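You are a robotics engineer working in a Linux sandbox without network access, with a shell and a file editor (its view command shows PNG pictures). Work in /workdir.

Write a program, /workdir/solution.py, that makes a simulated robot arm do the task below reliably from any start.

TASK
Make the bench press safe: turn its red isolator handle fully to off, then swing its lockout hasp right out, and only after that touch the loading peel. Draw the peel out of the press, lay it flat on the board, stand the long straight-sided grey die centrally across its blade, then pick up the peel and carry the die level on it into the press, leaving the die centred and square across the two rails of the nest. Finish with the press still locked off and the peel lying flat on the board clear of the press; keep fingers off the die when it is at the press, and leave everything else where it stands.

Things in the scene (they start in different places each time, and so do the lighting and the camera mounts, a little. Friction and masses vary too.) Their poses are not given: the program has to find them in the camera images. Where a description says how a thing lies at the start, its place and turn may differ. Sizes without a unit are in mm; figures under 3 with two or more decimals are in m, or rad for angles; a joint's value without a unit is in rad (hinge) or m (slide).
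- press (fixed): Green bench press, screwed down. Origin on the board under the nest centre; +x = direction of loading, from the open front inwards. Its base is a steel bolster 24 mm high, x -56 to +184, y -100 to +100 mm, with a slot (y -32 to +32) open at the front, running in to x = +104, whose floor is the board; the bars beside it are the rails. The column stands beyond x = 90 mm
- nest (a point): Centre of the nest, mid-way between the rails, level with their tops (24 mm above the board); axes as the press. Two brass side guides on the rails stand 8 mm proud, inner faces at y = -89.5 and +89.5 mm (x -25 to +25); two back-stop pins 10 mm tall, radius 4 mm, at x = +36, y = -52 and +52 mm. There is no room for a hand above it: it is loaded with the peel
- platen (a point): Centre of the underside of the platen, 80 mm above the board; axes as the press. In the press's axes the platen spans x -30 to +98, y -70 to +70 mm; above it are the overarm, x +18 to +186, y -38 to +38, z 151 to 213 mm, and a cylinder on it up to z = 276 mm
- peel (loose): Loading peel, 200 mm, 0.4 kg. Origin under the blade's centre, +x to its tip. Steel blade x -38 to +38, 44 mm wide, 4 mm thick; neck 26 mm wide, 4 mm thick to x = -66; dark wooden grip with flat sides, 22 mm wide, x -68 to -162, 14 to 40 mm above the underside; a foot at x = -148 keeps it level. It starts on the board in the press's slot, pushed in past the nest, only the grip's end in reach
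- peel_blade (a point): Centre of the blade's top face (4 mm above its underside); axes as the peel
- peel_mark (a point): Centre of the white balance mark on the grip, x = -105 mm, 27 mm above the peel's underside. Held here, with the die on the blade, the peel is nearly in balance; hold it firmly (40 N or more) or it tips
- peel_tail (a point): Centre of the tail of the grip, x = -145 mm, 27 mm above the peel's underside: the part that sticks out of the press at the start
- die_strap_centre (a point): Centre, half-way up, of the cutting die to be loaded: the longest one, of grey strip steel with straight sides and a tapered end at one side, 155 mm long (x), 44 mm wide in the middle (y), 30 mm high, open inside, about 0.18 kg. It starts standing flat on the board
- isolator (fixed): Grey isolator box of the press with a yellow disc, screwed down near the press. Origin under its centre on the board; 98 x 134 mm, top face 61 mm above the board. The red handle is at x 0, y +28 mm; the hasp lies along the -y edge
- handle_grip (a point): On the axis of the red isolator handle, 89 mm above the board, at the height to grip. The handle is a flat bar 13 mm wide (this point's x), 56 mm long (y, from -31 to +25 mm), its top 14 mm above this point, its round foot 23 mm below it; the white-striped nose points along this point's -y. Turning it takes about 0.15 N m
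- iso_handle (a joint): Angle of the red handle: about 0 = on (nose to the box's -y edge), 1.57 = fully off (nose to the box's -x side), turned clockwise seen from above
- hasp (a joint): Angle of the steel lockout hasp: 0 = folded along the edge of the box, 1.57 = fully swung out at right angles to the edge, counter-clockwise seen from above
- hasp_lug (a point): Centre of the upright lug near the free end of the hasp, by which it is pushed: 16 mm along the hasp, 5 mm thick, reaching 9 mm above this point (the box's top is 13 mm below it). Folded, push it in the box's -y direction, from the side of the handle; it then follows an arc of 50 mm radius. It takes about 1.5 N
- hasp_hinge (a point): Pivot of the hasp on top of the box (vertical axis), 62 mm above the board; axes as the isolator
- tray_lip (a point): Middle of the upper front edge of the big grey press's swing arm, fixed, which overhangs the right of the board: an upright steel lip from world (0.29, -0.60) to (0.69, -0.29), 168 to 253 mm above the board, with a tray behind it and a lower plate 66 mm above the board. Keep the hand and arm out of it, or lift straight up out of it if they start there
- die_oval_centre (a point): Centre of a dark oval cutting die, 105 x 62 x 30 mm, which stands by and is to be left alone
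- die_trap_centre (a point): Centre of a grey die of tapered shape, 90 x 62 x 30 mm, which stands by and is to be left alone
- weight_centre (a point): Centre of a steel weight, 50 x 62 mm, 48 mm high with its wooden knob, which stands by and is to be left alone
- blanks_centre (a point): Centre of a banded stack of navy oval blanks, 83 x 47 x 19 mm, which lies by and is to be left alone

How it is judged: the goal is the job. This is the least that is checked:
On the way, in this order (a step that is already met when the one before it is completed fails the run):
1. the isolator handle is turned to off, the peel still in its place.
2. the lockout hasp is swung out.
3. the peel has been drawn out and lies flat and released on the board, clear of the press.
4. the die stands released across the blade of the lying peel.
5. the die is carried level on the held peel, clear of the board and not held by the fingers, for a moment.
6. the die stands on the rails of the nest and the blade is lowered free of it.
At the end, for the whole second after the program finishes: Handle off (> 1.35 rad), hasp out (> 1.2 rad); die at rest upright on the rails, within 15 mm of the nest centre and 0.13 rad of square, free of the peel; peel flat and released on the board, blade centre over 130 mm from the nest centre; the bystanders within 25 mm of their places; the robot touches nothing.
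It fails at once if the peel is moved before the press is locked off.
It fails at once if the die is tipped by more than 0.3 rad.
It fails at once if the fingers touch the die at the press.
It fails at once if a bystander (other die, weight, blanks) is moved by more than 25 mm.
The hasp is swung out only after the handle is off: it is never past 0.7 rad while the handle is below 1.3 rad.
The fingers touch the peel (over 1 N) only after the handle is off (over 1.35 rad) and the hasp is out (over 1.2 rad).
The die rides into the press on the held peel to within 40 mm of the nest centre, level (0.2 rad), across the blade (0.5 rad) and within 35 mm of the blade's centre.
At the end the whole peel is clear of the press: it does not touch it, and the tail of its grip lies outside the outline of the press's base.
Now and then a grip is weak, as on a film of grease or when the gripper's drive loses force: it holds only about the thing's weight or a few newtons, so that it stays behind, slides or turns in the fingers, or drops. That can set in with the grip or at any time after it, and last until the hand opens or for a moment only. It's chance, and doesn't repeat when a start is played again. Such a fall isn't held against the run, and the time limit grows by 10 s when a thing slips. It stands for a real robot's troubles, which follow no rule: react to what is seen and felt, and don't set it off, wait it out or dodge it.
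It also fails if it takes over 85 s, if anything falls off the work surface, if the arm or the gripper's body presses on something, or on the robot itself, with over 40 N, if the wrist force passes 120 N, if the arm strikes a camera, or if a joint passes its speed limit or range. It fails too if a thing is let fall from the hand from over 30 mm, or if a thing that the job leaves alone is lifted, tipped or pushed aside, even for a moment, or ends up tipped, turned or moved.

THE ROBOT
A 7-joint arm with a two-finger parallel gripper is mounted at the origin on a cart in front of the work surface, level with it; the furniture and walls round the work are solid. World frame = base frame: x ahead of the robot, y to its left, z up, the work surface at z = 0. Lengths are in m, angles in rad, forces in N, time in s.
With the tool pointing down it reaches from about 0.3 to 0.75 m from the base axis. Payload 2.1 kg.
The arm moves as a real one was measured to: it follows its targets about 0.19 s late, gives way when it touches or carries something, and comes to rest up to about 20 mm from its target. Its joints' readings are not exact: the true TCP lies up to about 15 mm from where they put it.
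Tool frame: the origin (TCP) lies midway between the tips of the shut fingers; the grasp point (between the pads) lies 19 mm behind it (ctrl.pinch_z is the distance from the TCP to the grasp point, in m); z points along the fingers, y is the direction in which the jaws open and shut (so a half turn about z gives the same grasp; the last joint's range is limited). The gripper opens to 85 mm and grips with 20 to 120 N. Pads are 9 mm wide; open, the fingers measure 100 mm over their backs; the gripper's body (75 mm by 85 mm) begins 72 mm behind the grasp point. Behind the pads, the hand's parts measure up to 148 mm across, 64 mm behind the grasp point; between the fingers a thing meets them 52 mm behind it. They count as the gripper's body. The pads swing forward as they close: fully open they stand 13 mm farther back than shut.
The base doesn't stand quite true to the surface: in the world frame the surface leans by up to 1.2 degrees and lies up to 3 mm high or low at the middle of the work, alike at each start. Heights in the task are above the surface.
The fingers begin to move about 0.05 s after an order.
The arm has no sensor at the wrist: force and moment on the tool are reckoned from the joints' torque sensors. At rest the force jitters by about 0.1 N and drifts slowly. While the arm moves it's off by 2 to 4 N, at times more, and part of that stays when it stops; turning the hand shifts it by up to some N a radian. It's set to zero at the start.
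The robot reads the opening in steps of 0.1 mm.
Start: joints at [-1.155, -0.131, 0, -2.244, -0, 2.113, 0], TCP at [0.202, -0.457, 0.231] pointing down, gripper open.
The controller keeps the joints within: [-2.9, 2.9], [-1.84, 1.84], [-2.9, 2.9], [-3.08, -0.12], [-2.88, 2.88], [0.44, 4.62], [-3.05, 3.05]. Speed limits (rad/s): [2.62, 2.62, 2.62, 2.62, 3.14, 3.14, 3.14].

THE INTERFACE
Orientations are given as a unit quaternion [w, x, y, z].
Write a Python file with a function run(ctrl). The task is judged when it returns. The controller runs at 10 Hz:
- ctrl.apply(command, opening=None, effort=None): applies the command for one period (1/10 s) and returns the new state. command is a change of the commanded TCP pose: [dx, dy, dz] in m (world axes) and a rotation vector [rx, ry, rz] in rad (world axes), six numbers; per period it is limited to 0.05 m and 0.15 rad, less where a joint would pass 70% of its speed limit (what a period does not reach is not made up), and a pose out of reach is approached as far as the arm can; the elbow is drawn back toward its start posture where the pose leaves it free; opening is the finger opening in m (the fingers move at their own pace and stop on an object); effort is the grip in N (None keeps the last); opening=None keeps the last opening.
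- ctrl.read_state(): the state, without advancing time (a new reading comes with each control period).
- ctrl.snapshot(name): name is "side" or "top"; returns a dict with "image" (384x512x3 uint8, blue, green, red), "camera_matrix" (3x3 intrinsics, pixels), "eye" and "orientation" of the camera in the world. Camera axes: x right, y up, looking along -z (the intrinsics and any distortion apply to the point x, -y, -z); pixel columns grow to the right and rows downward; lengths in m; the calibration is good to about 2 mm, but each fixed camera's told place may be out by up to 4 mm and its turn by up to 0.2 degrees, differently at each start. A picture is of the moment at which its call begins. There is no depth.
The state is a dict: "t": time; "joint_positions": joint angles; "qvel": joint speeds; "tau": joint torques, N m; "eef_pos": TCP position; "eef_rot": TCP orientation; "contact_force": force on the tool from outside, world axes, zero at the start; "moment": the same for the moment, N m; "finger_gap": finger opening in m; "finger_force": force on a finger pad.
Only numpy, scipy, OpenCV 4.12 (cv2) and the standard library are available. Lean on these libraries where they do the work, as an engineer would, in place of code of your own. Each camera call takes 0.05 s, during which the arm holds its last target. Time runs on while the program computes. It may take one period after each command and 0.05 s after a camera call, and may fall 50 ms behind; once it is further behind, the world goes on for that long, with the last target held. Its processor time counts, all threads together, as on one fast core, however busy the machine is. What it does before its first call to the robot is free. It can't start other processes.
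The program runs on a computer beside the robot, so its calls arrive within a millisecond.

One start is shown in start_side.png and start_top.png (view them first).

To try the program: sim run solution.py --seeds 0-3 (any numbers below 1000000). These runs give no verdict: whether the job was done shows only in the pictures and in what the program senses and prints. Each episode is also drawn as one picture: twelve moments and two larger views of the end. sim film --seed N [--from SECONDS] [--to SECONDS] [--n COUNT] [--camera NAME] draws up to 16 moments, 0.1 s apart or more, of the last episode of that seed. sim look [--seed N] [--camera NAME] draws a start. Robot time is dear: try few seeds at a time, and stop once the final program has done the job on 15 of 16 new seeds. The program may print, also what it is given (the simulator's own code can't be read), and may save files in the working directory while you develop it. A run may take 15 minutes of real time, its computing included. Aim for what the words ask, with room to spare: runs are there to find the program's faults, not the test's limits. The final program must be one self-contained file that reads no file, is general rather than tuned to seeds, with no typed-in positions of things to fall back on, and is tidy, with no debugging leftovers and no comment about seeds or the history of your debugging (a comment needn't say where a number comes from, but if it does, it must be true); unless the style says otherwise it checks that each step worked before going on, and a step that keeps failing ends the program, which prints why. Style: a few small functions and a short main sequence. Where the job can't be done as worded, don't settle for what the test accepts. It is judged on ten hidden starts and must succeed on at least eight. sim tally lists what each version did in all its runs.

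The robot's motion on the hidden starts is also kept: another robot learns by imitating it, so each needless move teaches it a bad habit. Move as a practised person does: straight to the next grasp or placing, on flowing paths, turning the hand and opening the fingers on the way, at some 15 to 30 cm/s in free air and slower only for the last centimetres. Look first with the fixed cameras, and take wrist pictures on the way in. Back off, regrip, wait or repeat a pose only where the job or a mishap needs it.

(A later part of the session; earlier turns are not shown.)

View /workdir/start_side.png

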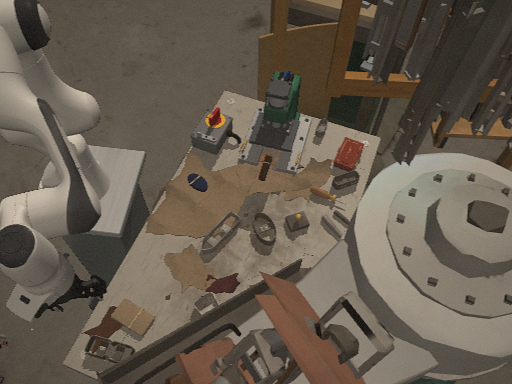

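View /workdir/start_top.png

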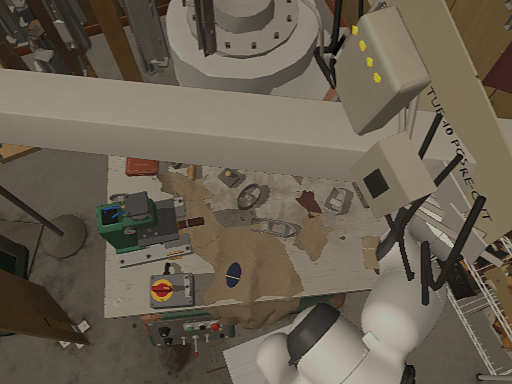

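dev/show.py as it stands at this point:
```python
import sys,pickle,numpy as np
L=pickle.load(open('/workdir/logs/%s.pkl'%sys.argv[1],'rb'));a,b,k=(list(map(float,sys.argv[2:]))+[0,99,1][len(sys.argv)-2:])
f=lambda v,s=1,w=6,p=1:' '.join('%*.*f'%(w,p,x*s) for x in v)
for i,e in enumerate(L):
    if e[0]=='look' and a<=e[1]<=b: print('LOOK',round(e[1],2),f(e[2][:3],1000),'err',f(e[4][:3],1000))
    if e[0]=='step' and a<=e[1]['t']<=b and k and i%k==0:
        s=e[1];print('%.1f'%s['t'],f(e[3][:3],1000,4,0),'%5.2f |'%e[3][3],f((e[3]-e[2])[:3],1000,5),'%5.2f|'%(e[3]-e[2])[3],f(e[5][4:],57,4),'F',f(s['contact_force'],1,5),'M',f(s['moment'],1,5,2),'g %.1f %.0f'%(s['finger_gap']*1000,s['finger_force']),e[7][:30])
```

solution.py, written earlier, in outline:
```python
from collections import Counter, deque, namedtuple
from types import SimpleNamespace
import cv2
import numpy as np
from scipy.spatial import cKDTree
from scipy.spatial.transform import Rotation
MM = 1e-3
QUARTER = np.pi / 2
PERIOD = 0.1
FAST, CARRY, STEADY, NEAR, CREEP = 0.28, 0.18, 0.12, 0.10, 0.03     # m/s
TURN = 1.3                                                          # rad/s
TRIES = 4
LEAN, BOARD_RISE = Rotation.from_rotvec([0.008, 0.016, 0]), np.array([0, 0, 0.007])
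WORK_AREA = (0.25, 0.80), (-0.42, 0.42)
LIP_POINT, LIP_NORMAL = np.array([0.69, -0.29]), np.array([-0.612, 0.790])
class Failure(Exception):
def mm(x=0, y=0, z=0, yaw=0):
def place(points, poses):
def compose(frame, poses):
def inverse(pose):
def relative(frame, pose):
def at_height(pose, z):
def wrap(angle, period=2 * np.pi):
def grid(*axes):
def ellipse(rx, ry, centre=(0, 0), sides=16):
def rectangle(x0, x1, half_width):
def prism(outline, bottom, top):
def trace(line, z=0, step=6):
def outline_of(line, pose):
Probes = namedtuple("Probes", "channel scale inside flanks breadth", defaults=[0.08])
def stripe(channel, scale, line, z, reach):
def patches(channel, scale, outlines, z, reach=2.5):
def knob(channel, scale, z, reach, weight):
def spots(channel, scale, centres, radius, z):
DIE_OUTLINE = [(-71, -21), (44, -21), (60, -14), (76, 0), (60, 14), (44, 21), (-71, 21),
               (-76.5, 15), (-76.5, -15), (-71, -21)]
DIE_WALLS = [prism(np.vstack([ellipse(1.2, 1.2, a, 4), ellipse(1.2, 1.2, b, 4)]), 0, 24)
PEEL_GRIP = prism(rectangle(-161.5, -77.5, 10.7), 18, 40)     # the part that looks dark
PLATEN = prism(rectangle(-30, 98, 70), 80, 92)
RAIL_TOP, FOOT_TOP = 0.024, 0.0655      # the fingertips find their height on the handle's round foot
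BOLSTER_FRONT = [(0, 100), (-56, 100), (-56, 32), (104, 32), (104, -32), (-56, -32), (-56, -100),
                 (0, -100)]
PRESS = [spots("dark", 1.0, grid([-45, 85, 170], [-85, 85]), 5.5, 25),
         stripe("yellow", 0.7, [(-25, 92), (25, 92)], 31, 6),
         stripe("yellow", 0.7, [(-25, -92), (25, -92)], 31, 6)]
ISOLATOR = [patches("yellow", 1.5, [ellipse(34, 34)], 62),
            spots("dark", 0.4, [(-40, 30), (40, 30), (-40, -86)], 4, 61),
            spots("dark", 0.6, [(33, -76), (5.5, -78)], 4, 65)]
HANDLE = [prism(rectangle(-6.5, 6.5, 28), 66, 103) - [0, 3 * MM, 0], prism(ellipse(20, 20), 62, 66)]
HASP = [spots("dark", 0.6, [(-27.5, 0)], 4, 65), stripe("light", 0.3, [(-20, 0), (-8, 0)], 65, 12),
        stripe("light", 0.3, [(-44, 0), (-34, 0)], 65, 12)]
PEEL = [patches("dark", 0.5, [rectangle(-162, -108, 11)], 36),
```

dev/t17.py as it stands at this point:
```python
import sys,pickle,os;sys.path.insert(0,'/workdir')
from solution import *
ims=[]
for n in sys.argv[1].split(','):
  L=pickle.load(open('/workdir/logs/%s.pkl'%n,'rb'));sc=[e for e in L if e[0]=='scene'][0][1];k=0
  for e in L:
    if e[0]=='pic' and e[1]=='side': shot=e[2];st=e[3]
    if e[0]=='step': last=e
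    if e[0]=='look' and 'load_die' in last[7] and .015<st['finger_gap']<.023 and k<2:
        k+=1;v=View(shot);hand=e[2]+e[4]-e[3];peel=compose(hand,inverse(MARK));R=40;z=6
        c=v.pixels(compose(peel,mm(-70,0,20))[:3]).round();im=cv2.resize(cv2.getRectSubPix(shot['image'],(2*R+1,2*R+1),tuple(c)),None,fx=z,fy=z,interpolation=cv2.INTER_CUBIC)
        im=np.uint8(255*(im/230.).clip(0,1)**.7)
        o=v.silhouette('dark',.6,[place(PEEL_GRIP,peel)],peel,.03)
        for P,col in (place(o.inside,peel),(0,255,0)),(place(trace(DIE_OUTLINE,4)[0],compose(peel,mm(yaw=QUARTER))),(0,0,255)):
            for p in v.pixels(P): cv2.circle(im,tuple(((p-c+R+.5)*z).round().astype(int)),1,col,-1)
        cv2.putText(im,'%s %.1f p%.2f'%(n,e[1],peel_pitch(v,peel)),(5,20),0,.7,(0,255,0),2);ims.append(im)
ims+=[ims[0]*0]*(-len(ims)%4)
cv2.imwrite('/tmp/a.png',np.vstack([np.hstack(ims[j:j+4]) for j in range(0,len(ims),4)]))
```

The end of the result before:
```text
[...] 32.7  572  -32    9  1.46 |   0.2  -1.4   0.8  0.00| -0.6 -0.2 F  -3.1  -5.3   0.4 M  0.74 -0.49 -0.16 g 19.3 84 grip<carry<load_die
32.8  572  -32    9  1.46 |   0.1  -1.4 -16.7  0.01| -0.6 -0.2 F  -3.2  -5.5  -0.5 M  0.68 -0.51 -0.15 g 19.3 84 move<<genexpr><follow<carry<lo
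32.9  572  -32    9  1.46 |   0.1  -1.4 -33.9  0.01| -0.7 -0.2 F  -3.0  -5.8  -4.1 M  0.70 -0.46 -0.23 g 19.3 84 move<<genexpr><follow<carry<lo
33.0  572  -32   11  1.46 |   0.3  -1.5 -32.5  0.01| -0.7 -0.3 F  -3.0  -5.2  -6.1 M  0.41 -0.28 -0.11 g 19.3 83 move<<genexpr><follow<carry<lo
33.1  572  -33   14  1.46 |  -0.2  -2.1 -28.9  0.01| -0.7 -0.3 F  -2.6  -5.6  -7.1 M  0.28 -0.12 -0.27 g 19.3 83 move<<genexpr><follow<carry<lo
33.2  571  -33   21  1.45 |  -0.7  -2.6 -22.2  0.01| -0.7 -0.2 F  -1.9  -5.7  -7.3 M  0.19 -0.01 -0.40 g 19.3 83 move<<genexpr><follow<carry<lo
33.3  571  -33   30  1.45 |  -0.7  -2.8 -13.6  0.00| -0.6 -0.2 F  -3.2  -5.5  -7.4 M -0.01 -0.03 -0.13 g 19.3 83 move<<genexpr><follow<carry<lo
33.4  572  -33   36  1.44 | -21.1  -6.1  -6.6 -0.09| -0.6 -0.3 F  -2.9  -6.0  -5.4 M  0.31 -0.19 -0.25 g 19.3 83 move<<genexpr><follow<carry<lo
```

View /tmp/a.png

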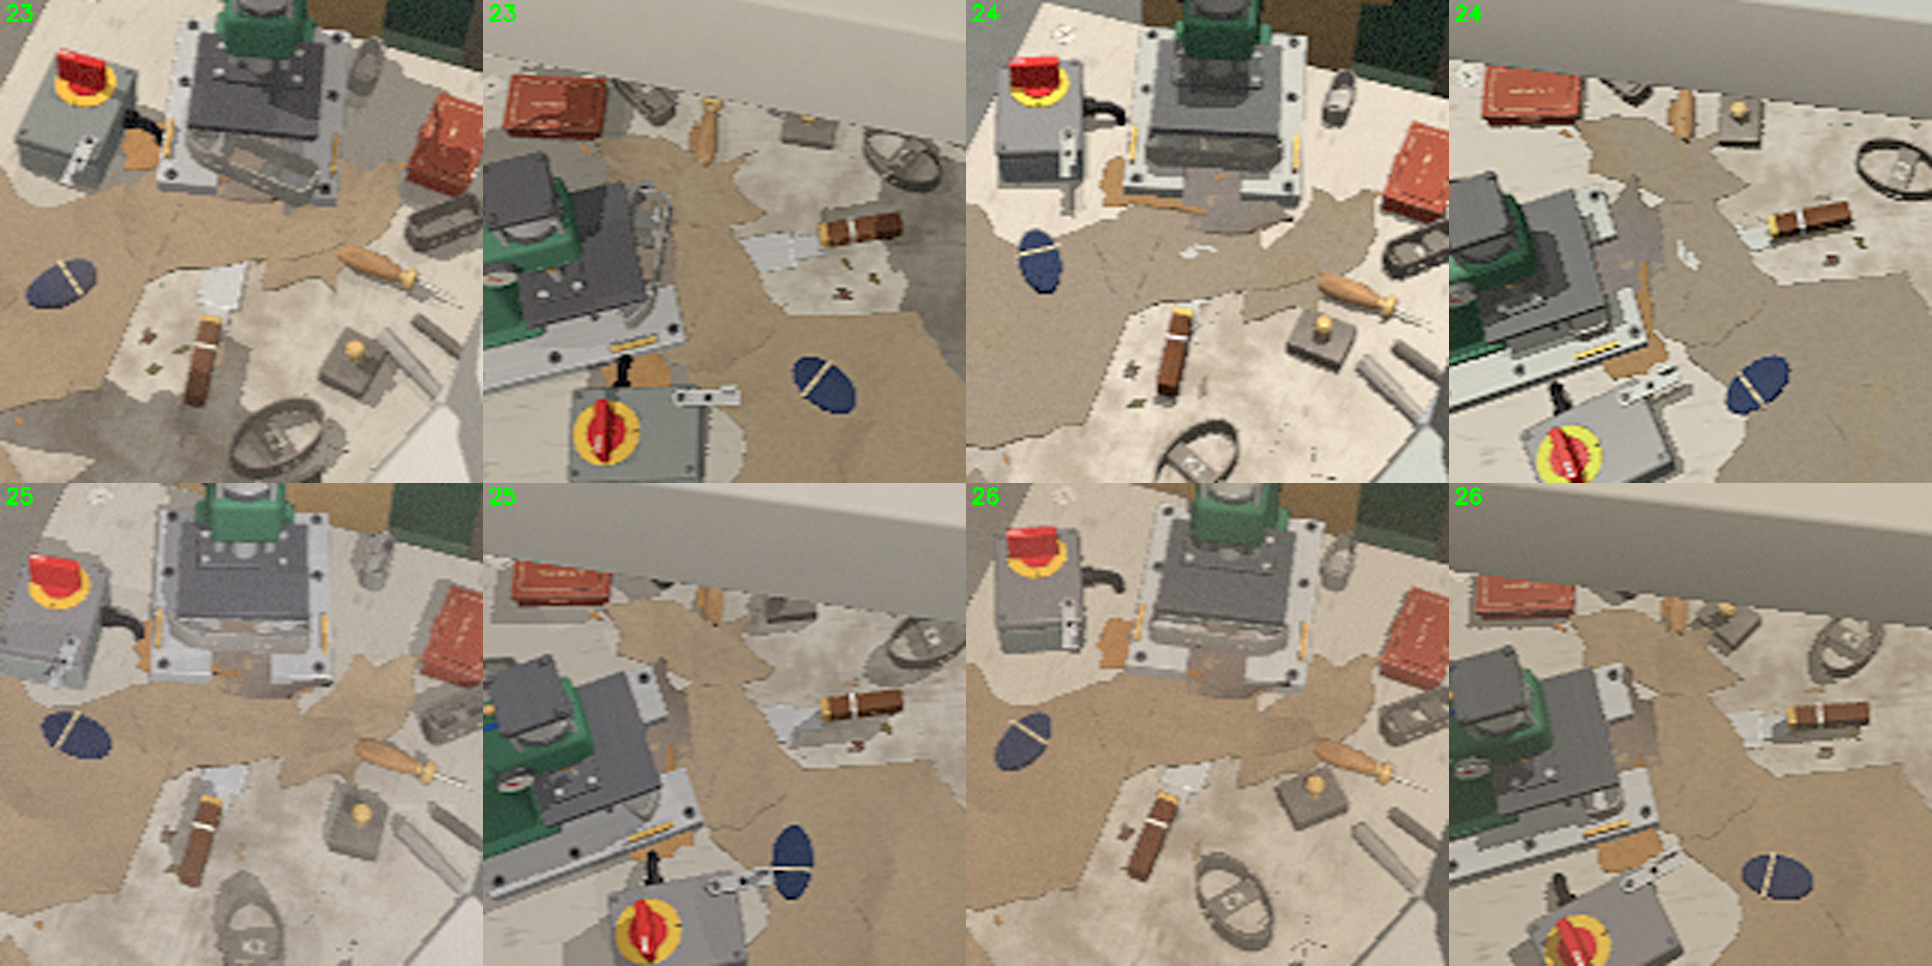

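```bash
cd /workdir && sed -i "s/        cv2.putText(im,'%s %.1f p%.2f'%(n,e\[1\],peel_pitch(v,peel))/        cv2.putText(im,'%s %.1f'%(n,e[1])/" dev/t17.py && python3 dev/t17.py 23,24,25,16; python3 dev/show.py 23 33.5 38.2 1 | cut -c1-135; sim film --seed 106 --from 35.5 --to 39 --n 8 --camera top
```

View /tmp/a.png

```text
33.5  590  -64    7  1.74 |   3.0   0.4 -17.4  0.01| -0.1  0.3 F  -1.5  -5.0   1.8 M -0.41  0.11 -0.36 g 19.4 84 move<<genexpr><follow<
33.6  590  -64    8  1.74 |   3.1   0.4 -34.7  0.01| -0.1  0.3 F  -1.2  -4.7  -2.2 M -0.34  0.02 -0.36 g 19.4 84 move<<genexpr><follow<
33.8  589  -64    9  1.74 |   2.7   0.3 -33.3  0.01| -0.2  0.2 F  -0.4  -4.9  -4.5 M -0.65 -0.10 -0.31 g 19.4 83 move<<genexpr><follow<
33.9  589  -65   13  1.74 |   1.9  -0.7 -29.5  0.01| -0.3  0.1 F  -1.2  -5.6  -5.5 M -0.88  0.03 -0.35 g 19.4 83 move<<genexpr><follow<
34.0  588  -67   19  1.74 |   1.4  -2.0 -23.0  0.01| -0.5 -0.1 F  -1.7  -6.0  -6.9 M -0.77  0.10 -0.42 g 19.4 83 move<<genexpr><follow<
34.0  588  -68   28  1.74 |   1.3  -3.2 -14.4  0.00| -0.7 -0.3 F  -0.7  -4.7  -7.3 M -0.51  0.08 -0.26 g 19.4 83 move<<genexpr><follow<
34.1  588  -68   35  1.74 |  -8.1  -2.6  -7.6  0.11| -0.8 -0.4 F  -0.1  -4.3  -5.8 M -0.62 -0.01 -0.14 g 19.4 83 move<<genexpr><follow<
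34.2  588  -68   38  1.74 | -17.3  -1.1  -4.6  0.20| -0.7 -0.4 F  -0.1  -5.3  -5.0 M -0.77 -0.03 -0.22 g 19.4 83 move<<genexpr><follow<
34.4  588  -68   38  1.71 | -16.9  -1.0  -4.0  0.18| -0.5 -0.4 F  -0.4  -5.4  -6.3 M -0.48  0.10 -0.15 g 18.9 88 move<<genexpr><follow<
34.5  590  -68   39  1.67 | -15.4  -1.3  -3.6  0.14| -0.4 -0.2 F  -1.8  -4.9  -6.9 M -0.70  0.18 -0.28 g 18.9 88 move<<genexpr><follow<
LOOK 34.45  589.5  -68.3   38.6 err   -6.6   -3.0   -6.4
34.6  596  -68   41  1.61 |  -9.2 -13.0  -1.5  0.07| -0.3 -0.3 F  -1.0  -6.9  -7.2 M -0.77  0.06 -0.30 g 18.9 88 move<<genexpr><follow<
34.7  600  -67   42  1.57 |  -5.4 -23.6  -0.5  0.04| -0.3 -0.3 F  -2.0  -7.3  -6.8 M -0.84  0.16 -0.47 g 18.9 88 move<<genexpr><follow<
34.8  602  -64   42  1.56 |  -3.4 -31.8   0.2  0.02| -0.3 -0.3 F  -2.3  -7.3  -5.8 M -1.02  0.13 -0.46 g 18.9 88 move<<genexpr><follow<
34.9  603  -57   43  1.55 |  -3.2 -36.8   0.3  0.01| -0.2 -0.2 F  -1.9  -8.6  -4.8 M -1.20  0.12 -0.38 g 18.9 88 move<<genexpr><follow<
35.0  603  -48   42  1.54 |  -3.2 -38.9   0.1  0.01| -0.2 -0.1 F  -1.7  -7.9  -5.2 M -1.13  0.13 -0.31 g 18.9 88 move<<genexpr><follow<
35.1  603  -36   42  1.54 |  -3.0 -38.8  -0.1  0.01| -0.2 -0.0 F  -1.6  -6.4  -5.3 M -0.96  0.10 -0.25 g 18.9 88 move<<genexpr><follow<
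35.2  604  -24   42  1.54 |  -2.8 -37.8  -0.3  0.00| -0.2 -0.0 F  -1.0  -9.1  -5.9 M -1.07  0.06 -0.23 g 18.9 88 move<<genexpr><follow<
35.3  604  -11   42  1.54 |  -2.7 -37.2  -0.3  0.00| -0.3 -0.0 F  -2.1  -7.1  -5.2 M -0.96  0.16 -0.35 g 18.9 88 move<<genexpr><follow<
35.4  604    0   42  1.54 |  -2.7 -37.2  -0.3  0.00| -0.2 -0.0 F  -0.6  -6.9  -4.9 M -0.99  0.06 -0.18 g 18.9 88 move<<genexpr><follow<
35.5  604   11   42  1.53 |  -2.7 -37.8   0.1  0.00| -0.2 -0.0 F  -0.5  -7.5  -5.4 M -1.02  0.04 -0.17 g 18.9 88 move<<genexpr><follow<
35.6  605   21   43  1.53 |  -2.7 -39.3   0.6  0.00| -0.2 -0.0 F  -0.7  -6.6  -6.8 M -0.88  0.09 -0.12 g 18.9 88 move<<genexpr><follow<
35.7  605   31   43  1.53 |  -2.5 -41.0   1.0 -0.00| -0.1 -0.0 F  -1.4  -7.2  -6.2 M -0.98  0.13 -0.25 g 18.9 88 move<<genexpr><follow<
35.8  606   42   43  1.53 |  -2.1 -41.7   1.1 -0.00| -0.1 -0.0 F  -1.3  -8.5  -5.3 M -1.15  0.11 -0.26 g 18.9 88 move<<genexpr><follow<
35.9  606   54   43  1.53 |  -1.4 -29.7   1.0 -0.00| -0.0 -0.1 F  -0.1  -6.4  -4.2 M -0.98  0.01 -0.12 g 18.9 88 move<<genexpr><follow<
36.0  607   66   43  1.53 |  -0.7 -17.5   1.0 -0.00|  0.0 -0.1 F  -1.7  -6.9  -5.8 M -0.78  0.15 -0.29 g 18.9 88 move<<genexpr><follow<
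36.1  607   76   43  1.53 |  -0.3  -7.3   0.9  0.00|  0.1 -0.1 F  -0.3  -6.0  -6.9 M -0.50  0.06 -0.13 g 18.9 88 move<<genexpr><follow<
36.2  608   83   43  1.53 |  -0.1  -1.0   0.8  0.00|  0.1 -0.1 F  -2.3  -5.4  -4.7 M -0.68  0.18 -0.38 g 18.9 88 move<<genexpr><follow<
LOOK 36.2  607.6   82.7   43.0 err   -6.2   -5.5   -6.4
36.4  608   83   43  1.53 |   0.6  -1.1   5.8  0.00|  0.1 -0.1 F  -1.5  -6.8  -4.2 M -0.90  0.12 -0.28 g 18.9 88 move<<genexpr><follow<
36.5  608   82   43  1.53 |   0.7  -1.2  10.6  0.00|  0.1 -0.1 F  -1.5  -6.9  -3.5 M -0.87  0.13 -0.24 g 18.9 88 move<<genexpr><follow<
36.5  609   82   42  1.53 |   1.1  -1.3  14.5  0.00|  0.1 -0.0 F  -1.7  -7.2  -2.7 M -0.97  0.12 -0.27 g 18.9 88 move<<genexpr><follow<
36.6  609   82   39  1.53 |   1.0  -1.4  16.9  0.00|  0.1  0.2 F   0.9  -6.0  -3.2 M -0.81 -0.13 -0.02 g 18.9 88 move<<genexpr><follow<
36.8  608   82   35  1.53 |   0.5  -1.5  18.0 -0.00|  0.0  0.5 F  -0.2  -5.4  -0.3 M -0.94 -0.06 -0.11 g 18.9 88 move<<genexpr><follow<
36.9  607   82   31  1.53 |  -0.5  -1.7  13.4 -0.00|  0.0  0.8 F  -1.0  -6.2  -0.9 M -0.98 -0.00 -0.19 g 18.9 88 move<<genexpr><follow<
37.0  607   82   26  1.53 |  -0.9  -1.8   8.7 -0.00|  0.0  0.9 F  -2.3  -6.4  -0.3 M -0.67  0.12 -0.28 g 18.9 88 move<<genexpr><follow<
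37.0  608   82   24  1.53 |   0.2  -1.5   6.7 -0.00|  0.1  0.7 F  -2.6  -5.4   2.0 M -0.27  0.28 -0.20 g 18.9 88 move<<genexpr><follow<
37.1  609   83   24  1.53 |   1.7  -1.0   7.2 -0.00|  0.2  0.5 F  -2.5  -5.3   0.7 M -0.31  0.23 -0.24 g 18.9 88 move<<genexpr><follow<
37.2  610   83   25  1.53 |   2.5  -0.5   7.4 -0.00|  0.2  0.3 F  -2.8  -5.6  -0.4 M -0.32  0.25 -0.30 g 18.9 88 move<<genexpr><follow<
37.4  611   83   25  1.53 |   3.0  -0.2   7.4 -0.00|  0.2  0.2 F  -2.4  -5.9  -0.0 M -0.40  0.22 -0.26 g 18.9 88 move<<genexpr><follow<
37.5  611   84   24  1.53 |   3.4   0.0   7.0 -0.00|  0.2  0.1 F  -3.2  -7.0   0.4 M -0.38  0.34 -0.37 g 18.9 88 move<<genexpr><follow<
37.5  611   84   24  1.53 |   3.8   0.2   6.6 -0.00|  0.2  0.0 F  -4.0  -6.8   0.9 M -0.26  0.39 -0.43 g 18.9 88 move<<genexpr><follow<
37.6  612   84   24  1.53 |   4.2   0.4   6.3 -0.00|  0.1 -0.1 F  -4.1  -7.1   1.5 M -0.21  0.41 -0.43 g 18.9 88 move<<genexpr><follow<
37.8  612   84   23  1.53 |   4.4   0.5   6.1 -0.00|  0.1 -0.1 F  -3.8  -7.3   1.5 M -0.15  0.40 -0.42 g 18.9 89 move<<genexpr><follow<
37.9  612   84   23  1.53 |   4.6   0.6   5.8 -0.00|  0.2 -0.2 F  -3.9  -7.6   1.9 M -0.13  0.40 -0.41 g 18.9 89 move<<genexpr><follow<
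38.0  612   84   23  1.53 |   3.9  17.7   5.4 -0.01|  0.2 -0.2 F  -3.5  -6.8   2.2 M -0.07  0.37 -0.37 g 18.9 89 move<<genexpr><follow<
38.0  612   84   22  1.53 |   2.9  34.6   4.6 -0.01|  0.2 -0.3 F  -2.1  -4.4   3.5 M  0.53  0.19 -0.19 g 18.9 89 move<<genexpr><follow<
38.1  612   82   20  1.52 |   2.0  50.1   3.2 -0.02|  0.3 -0.4 F  -2.0  -3.4   6.4 M  0.62  0.10 -0.29 g 18.9 89 move<<genexpr><follow<
picture: /workdir/pics/part_3_106.png
```

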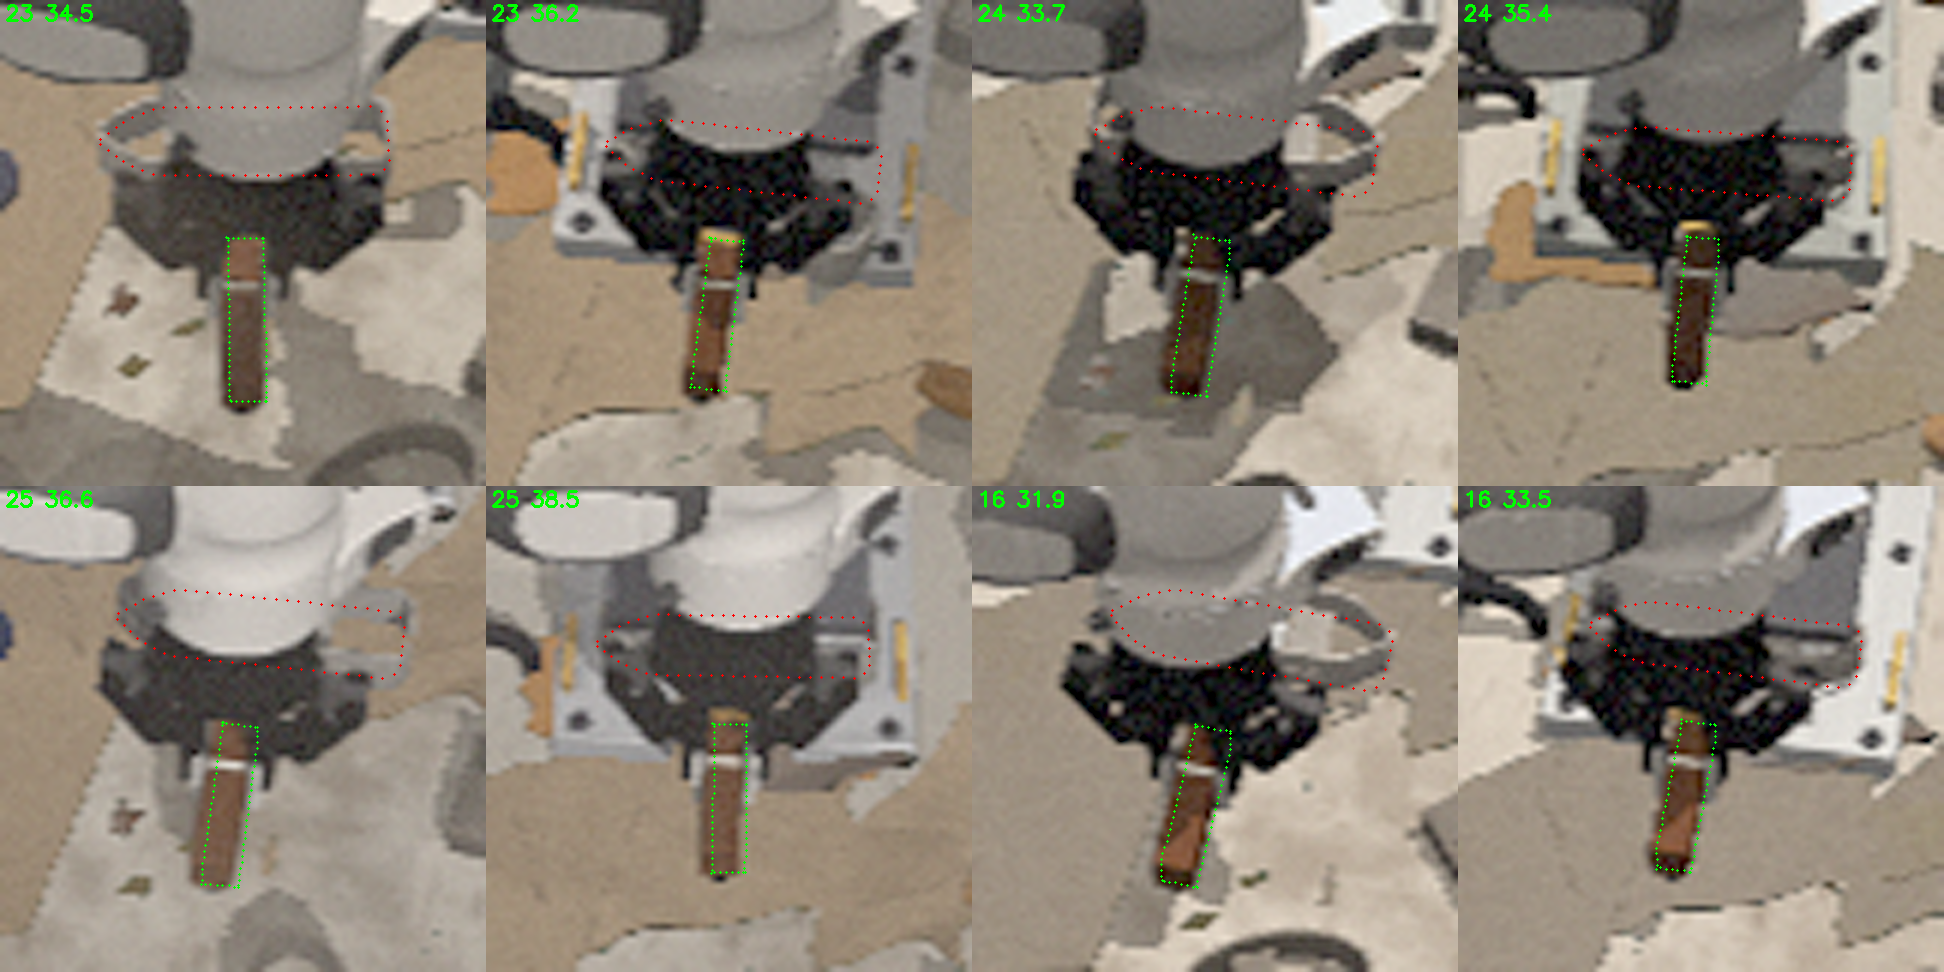

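```bash
cd /workdir && cat > dev/t21.py <<'EOF'
import sys,pickle,os;sys.path.insert(0,'/workdir')
from solution import *
import itertools
for n in range(int(sys.argv[1]),len(os.listdir('/workdir/logs'))):
  L=[e for e in pickle.load(open('/workdir/logs/%s.pkl'%n,'rb')) if e[0]=='step']
  out=[]
  for k,g in itertools.groupby(L,key=lambda e:e[6]==0 and 'grip<' not in e[7] and 'hasp' not in e[7]):
    g=list(g)
    if not k: continue
    seq=[];name=g[0][7].split('<')[-1][:5]
    for e in g:
        x=(round(e[1]['finger_gap']*1000,1),round(e[1]['finger_force']))
        if not seq or abs(x[0]-seq[-1][0])>.15 or abs(x[1]-seq[-1][1])>6: seq.append((*x,e[1]['t'],e[3][2]*1000))
    s=name+' '+' '.join('%.1f/%d'%q[:2]+('@%.1f,z%.0f'%q[2:] if i else '') for i,q in enumerate(seq[:5]))
    if name=='load_':
        low=[e for e in g if 'lay_peel' not in e[7]];s+=' low z%.0f'%(low[-1][3][2]*1000)
    out.append(s)
  print(n,' | '.join(out))
EOF
python3 dev/t21.py 0
```

```text
0 turn_ 10.3/84 | draw_ 19.3/89 | stand 41.8/63
1 turn_ 10.4/79 | draw_ 19.3/89 | stand 41.6/63 | load_ 19.1/98 19.7/80@33.3,z8 19.8/71@33.4,z9 19.8/48@33.6,z23 16.3/103@33.7,z34 low z40
2 turn_ 11.0/72 | draw_ 19.7/69 19.7/62@17.9,z19 19.3/61@18.9,z18 | stand 41.6/63 | load_ 19.9/69 low z22
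3 turn_ 10.9/73 | draw_ 19.7/69 19.2/72@20.1,z18 | stand 41.6/62 | load_ 19.8/69 low z23
4 turn_ 11.0/71 | draw_ 19.0/89 | stand 41.6/63 | load_ 19.6/84 low z21
5 turn_ 11.0/71 | draw_ 19.0/89 | stand 41.6/62 | load_ 19.6/84 19.4/83@31.5,z12 low z22
6 turn_ 11.0/72 | draw_ 18.9/89 | stand 41.7/63 | load_ 19.4/84 low z23
7 turn_ 11.0/72 | draw_ 19.0/89 | stand 41.6/62 | load_ 19.3/84 low z22
8 turn_ 11.0/71 | draw_ 19.0/89 | stand 41.7/63 | load_ 19.6/84 19.4/83@29.9,z9 low z21
9 turn_ 11.0/72 | draw_ 19.0/89 | stand 41.4/63 | load_ 19.4/84 low z8 | load_ 19.2/84 low z23
10 turn_ 11.0/71 | draw_ 19.0/89 | stand 41.5/62 | load_ 19.4/85 low z8 | load_ 19.2/84 low z24
11 turn_ 11.0/72 | draw_ 19.0/89 | stand 41.6/63 | load_ 19.6/84 low z22 | load_ 19.3/83 20.4/50@41.7,z9 20.4/43@42.2,z14 20.1/48@42.5,z17 19.9/48@43.5,z19 low z19 | load_ 19.2/85 low z25
12 turn_ 11.0/71 | draw_ 20.8/34 21.3/20@16.9,z11 18.7/91@17.2,z15 | stand 41.6/63 | load_ 19.2/85 low z24
13 turn_ 10.9/72 | draw_ 19.0/89 | stand 41.6/62 | load_ 19.3/85 low z21
14 turn_ 11.0/71 | draw_ 19.0/89 | stand 41.7/62 | load_ 19.4/84 low z21
15 turn_ 11.0/72 | draw_ 19.0/89 | stand 41.6/62 | load_ 19.3/84 low z21
16 turn_ 11.0/72 | draw_ 19.0/89 21.9/8@17.1,z15 22.0/1@17.4,z20 | stand 41.6/62 | load_ 19.2/85 low z23
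17 turn_ 11.0/72 | draw_ 19.0/89 | stand 41.6/63 | load_ 21.9/8 low z13 | draw_ 19.1/89
18 turn_ 11.0/72 | draw_ 19.0/89 | stand 41.4/64 44.0/4@23.7,z65 41.4/64@24.4,z64 | load_ 21.2/25 21.4/16@30.7,z8 20.4/16@31.1,z39 2.0/0@31.2,z46 0.0/0@31.3,z47 low z47 | load_ 19.2/84 low z23
19 turn_ 11.0/72 | draw_ 19.0/89 | stand 41.7/62 46.5/60@23.6,z61 47.0/60@23.7,z62 41.1/0@24.2,z38 26.1/3@24.3,z30
20 turn_ 11.0/71 | draw_ 19.0/89 | stand 41.5/62 | load_ 21.9/85 low z25
21 turn_ 11.0/71 | draw_ 19.0/89 | stand 41.5/62 | load_ 19.6/84 22.4/85@34.8,z22 18.0/86@35.7,z24 low z25
22 turn_ 11.0/72 | draw_ 20.8/33 21.6/12@17.2,z11 7.4/0@17.7,z22 0.0/0@17.8,z22 | draw_ 19.3/88 | stand 41.6/62 | load_ 19.4/84 21.7/85@38.2,z42 low z20 | load_ 19.3/85 low z23
23 turn_ 11.0/71 | draw_ 19.0/89 | stand 41.6/63 44.4/1@22.8,z17 44.5/15@23.2,z29 | stand 41.5/63 | load_ 19.4/84 18.9/88@34.4,z38 low z23
24 turn_ 11.0/71 | draw_ 19.0/89 | stand 41.5/62 | load_ 21.8/10 low z8 | load_ 19.3/84 low z22
25 turn_ 11.0/71 17.0/0@7.4,z67 | turn_ 11.0/71 | draw_ 19.0/89 | stand 41.5/62 | load_ 19.4/84 low z21
26 turn_ 11.0/71 | draw_ 19.0/89 | stand 41.5/62 | load_ 19.3/84 21.9/7@35.5,z41 22.0/0@35.8,z42 low z21 | load_ 19.4/84 low z22
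```

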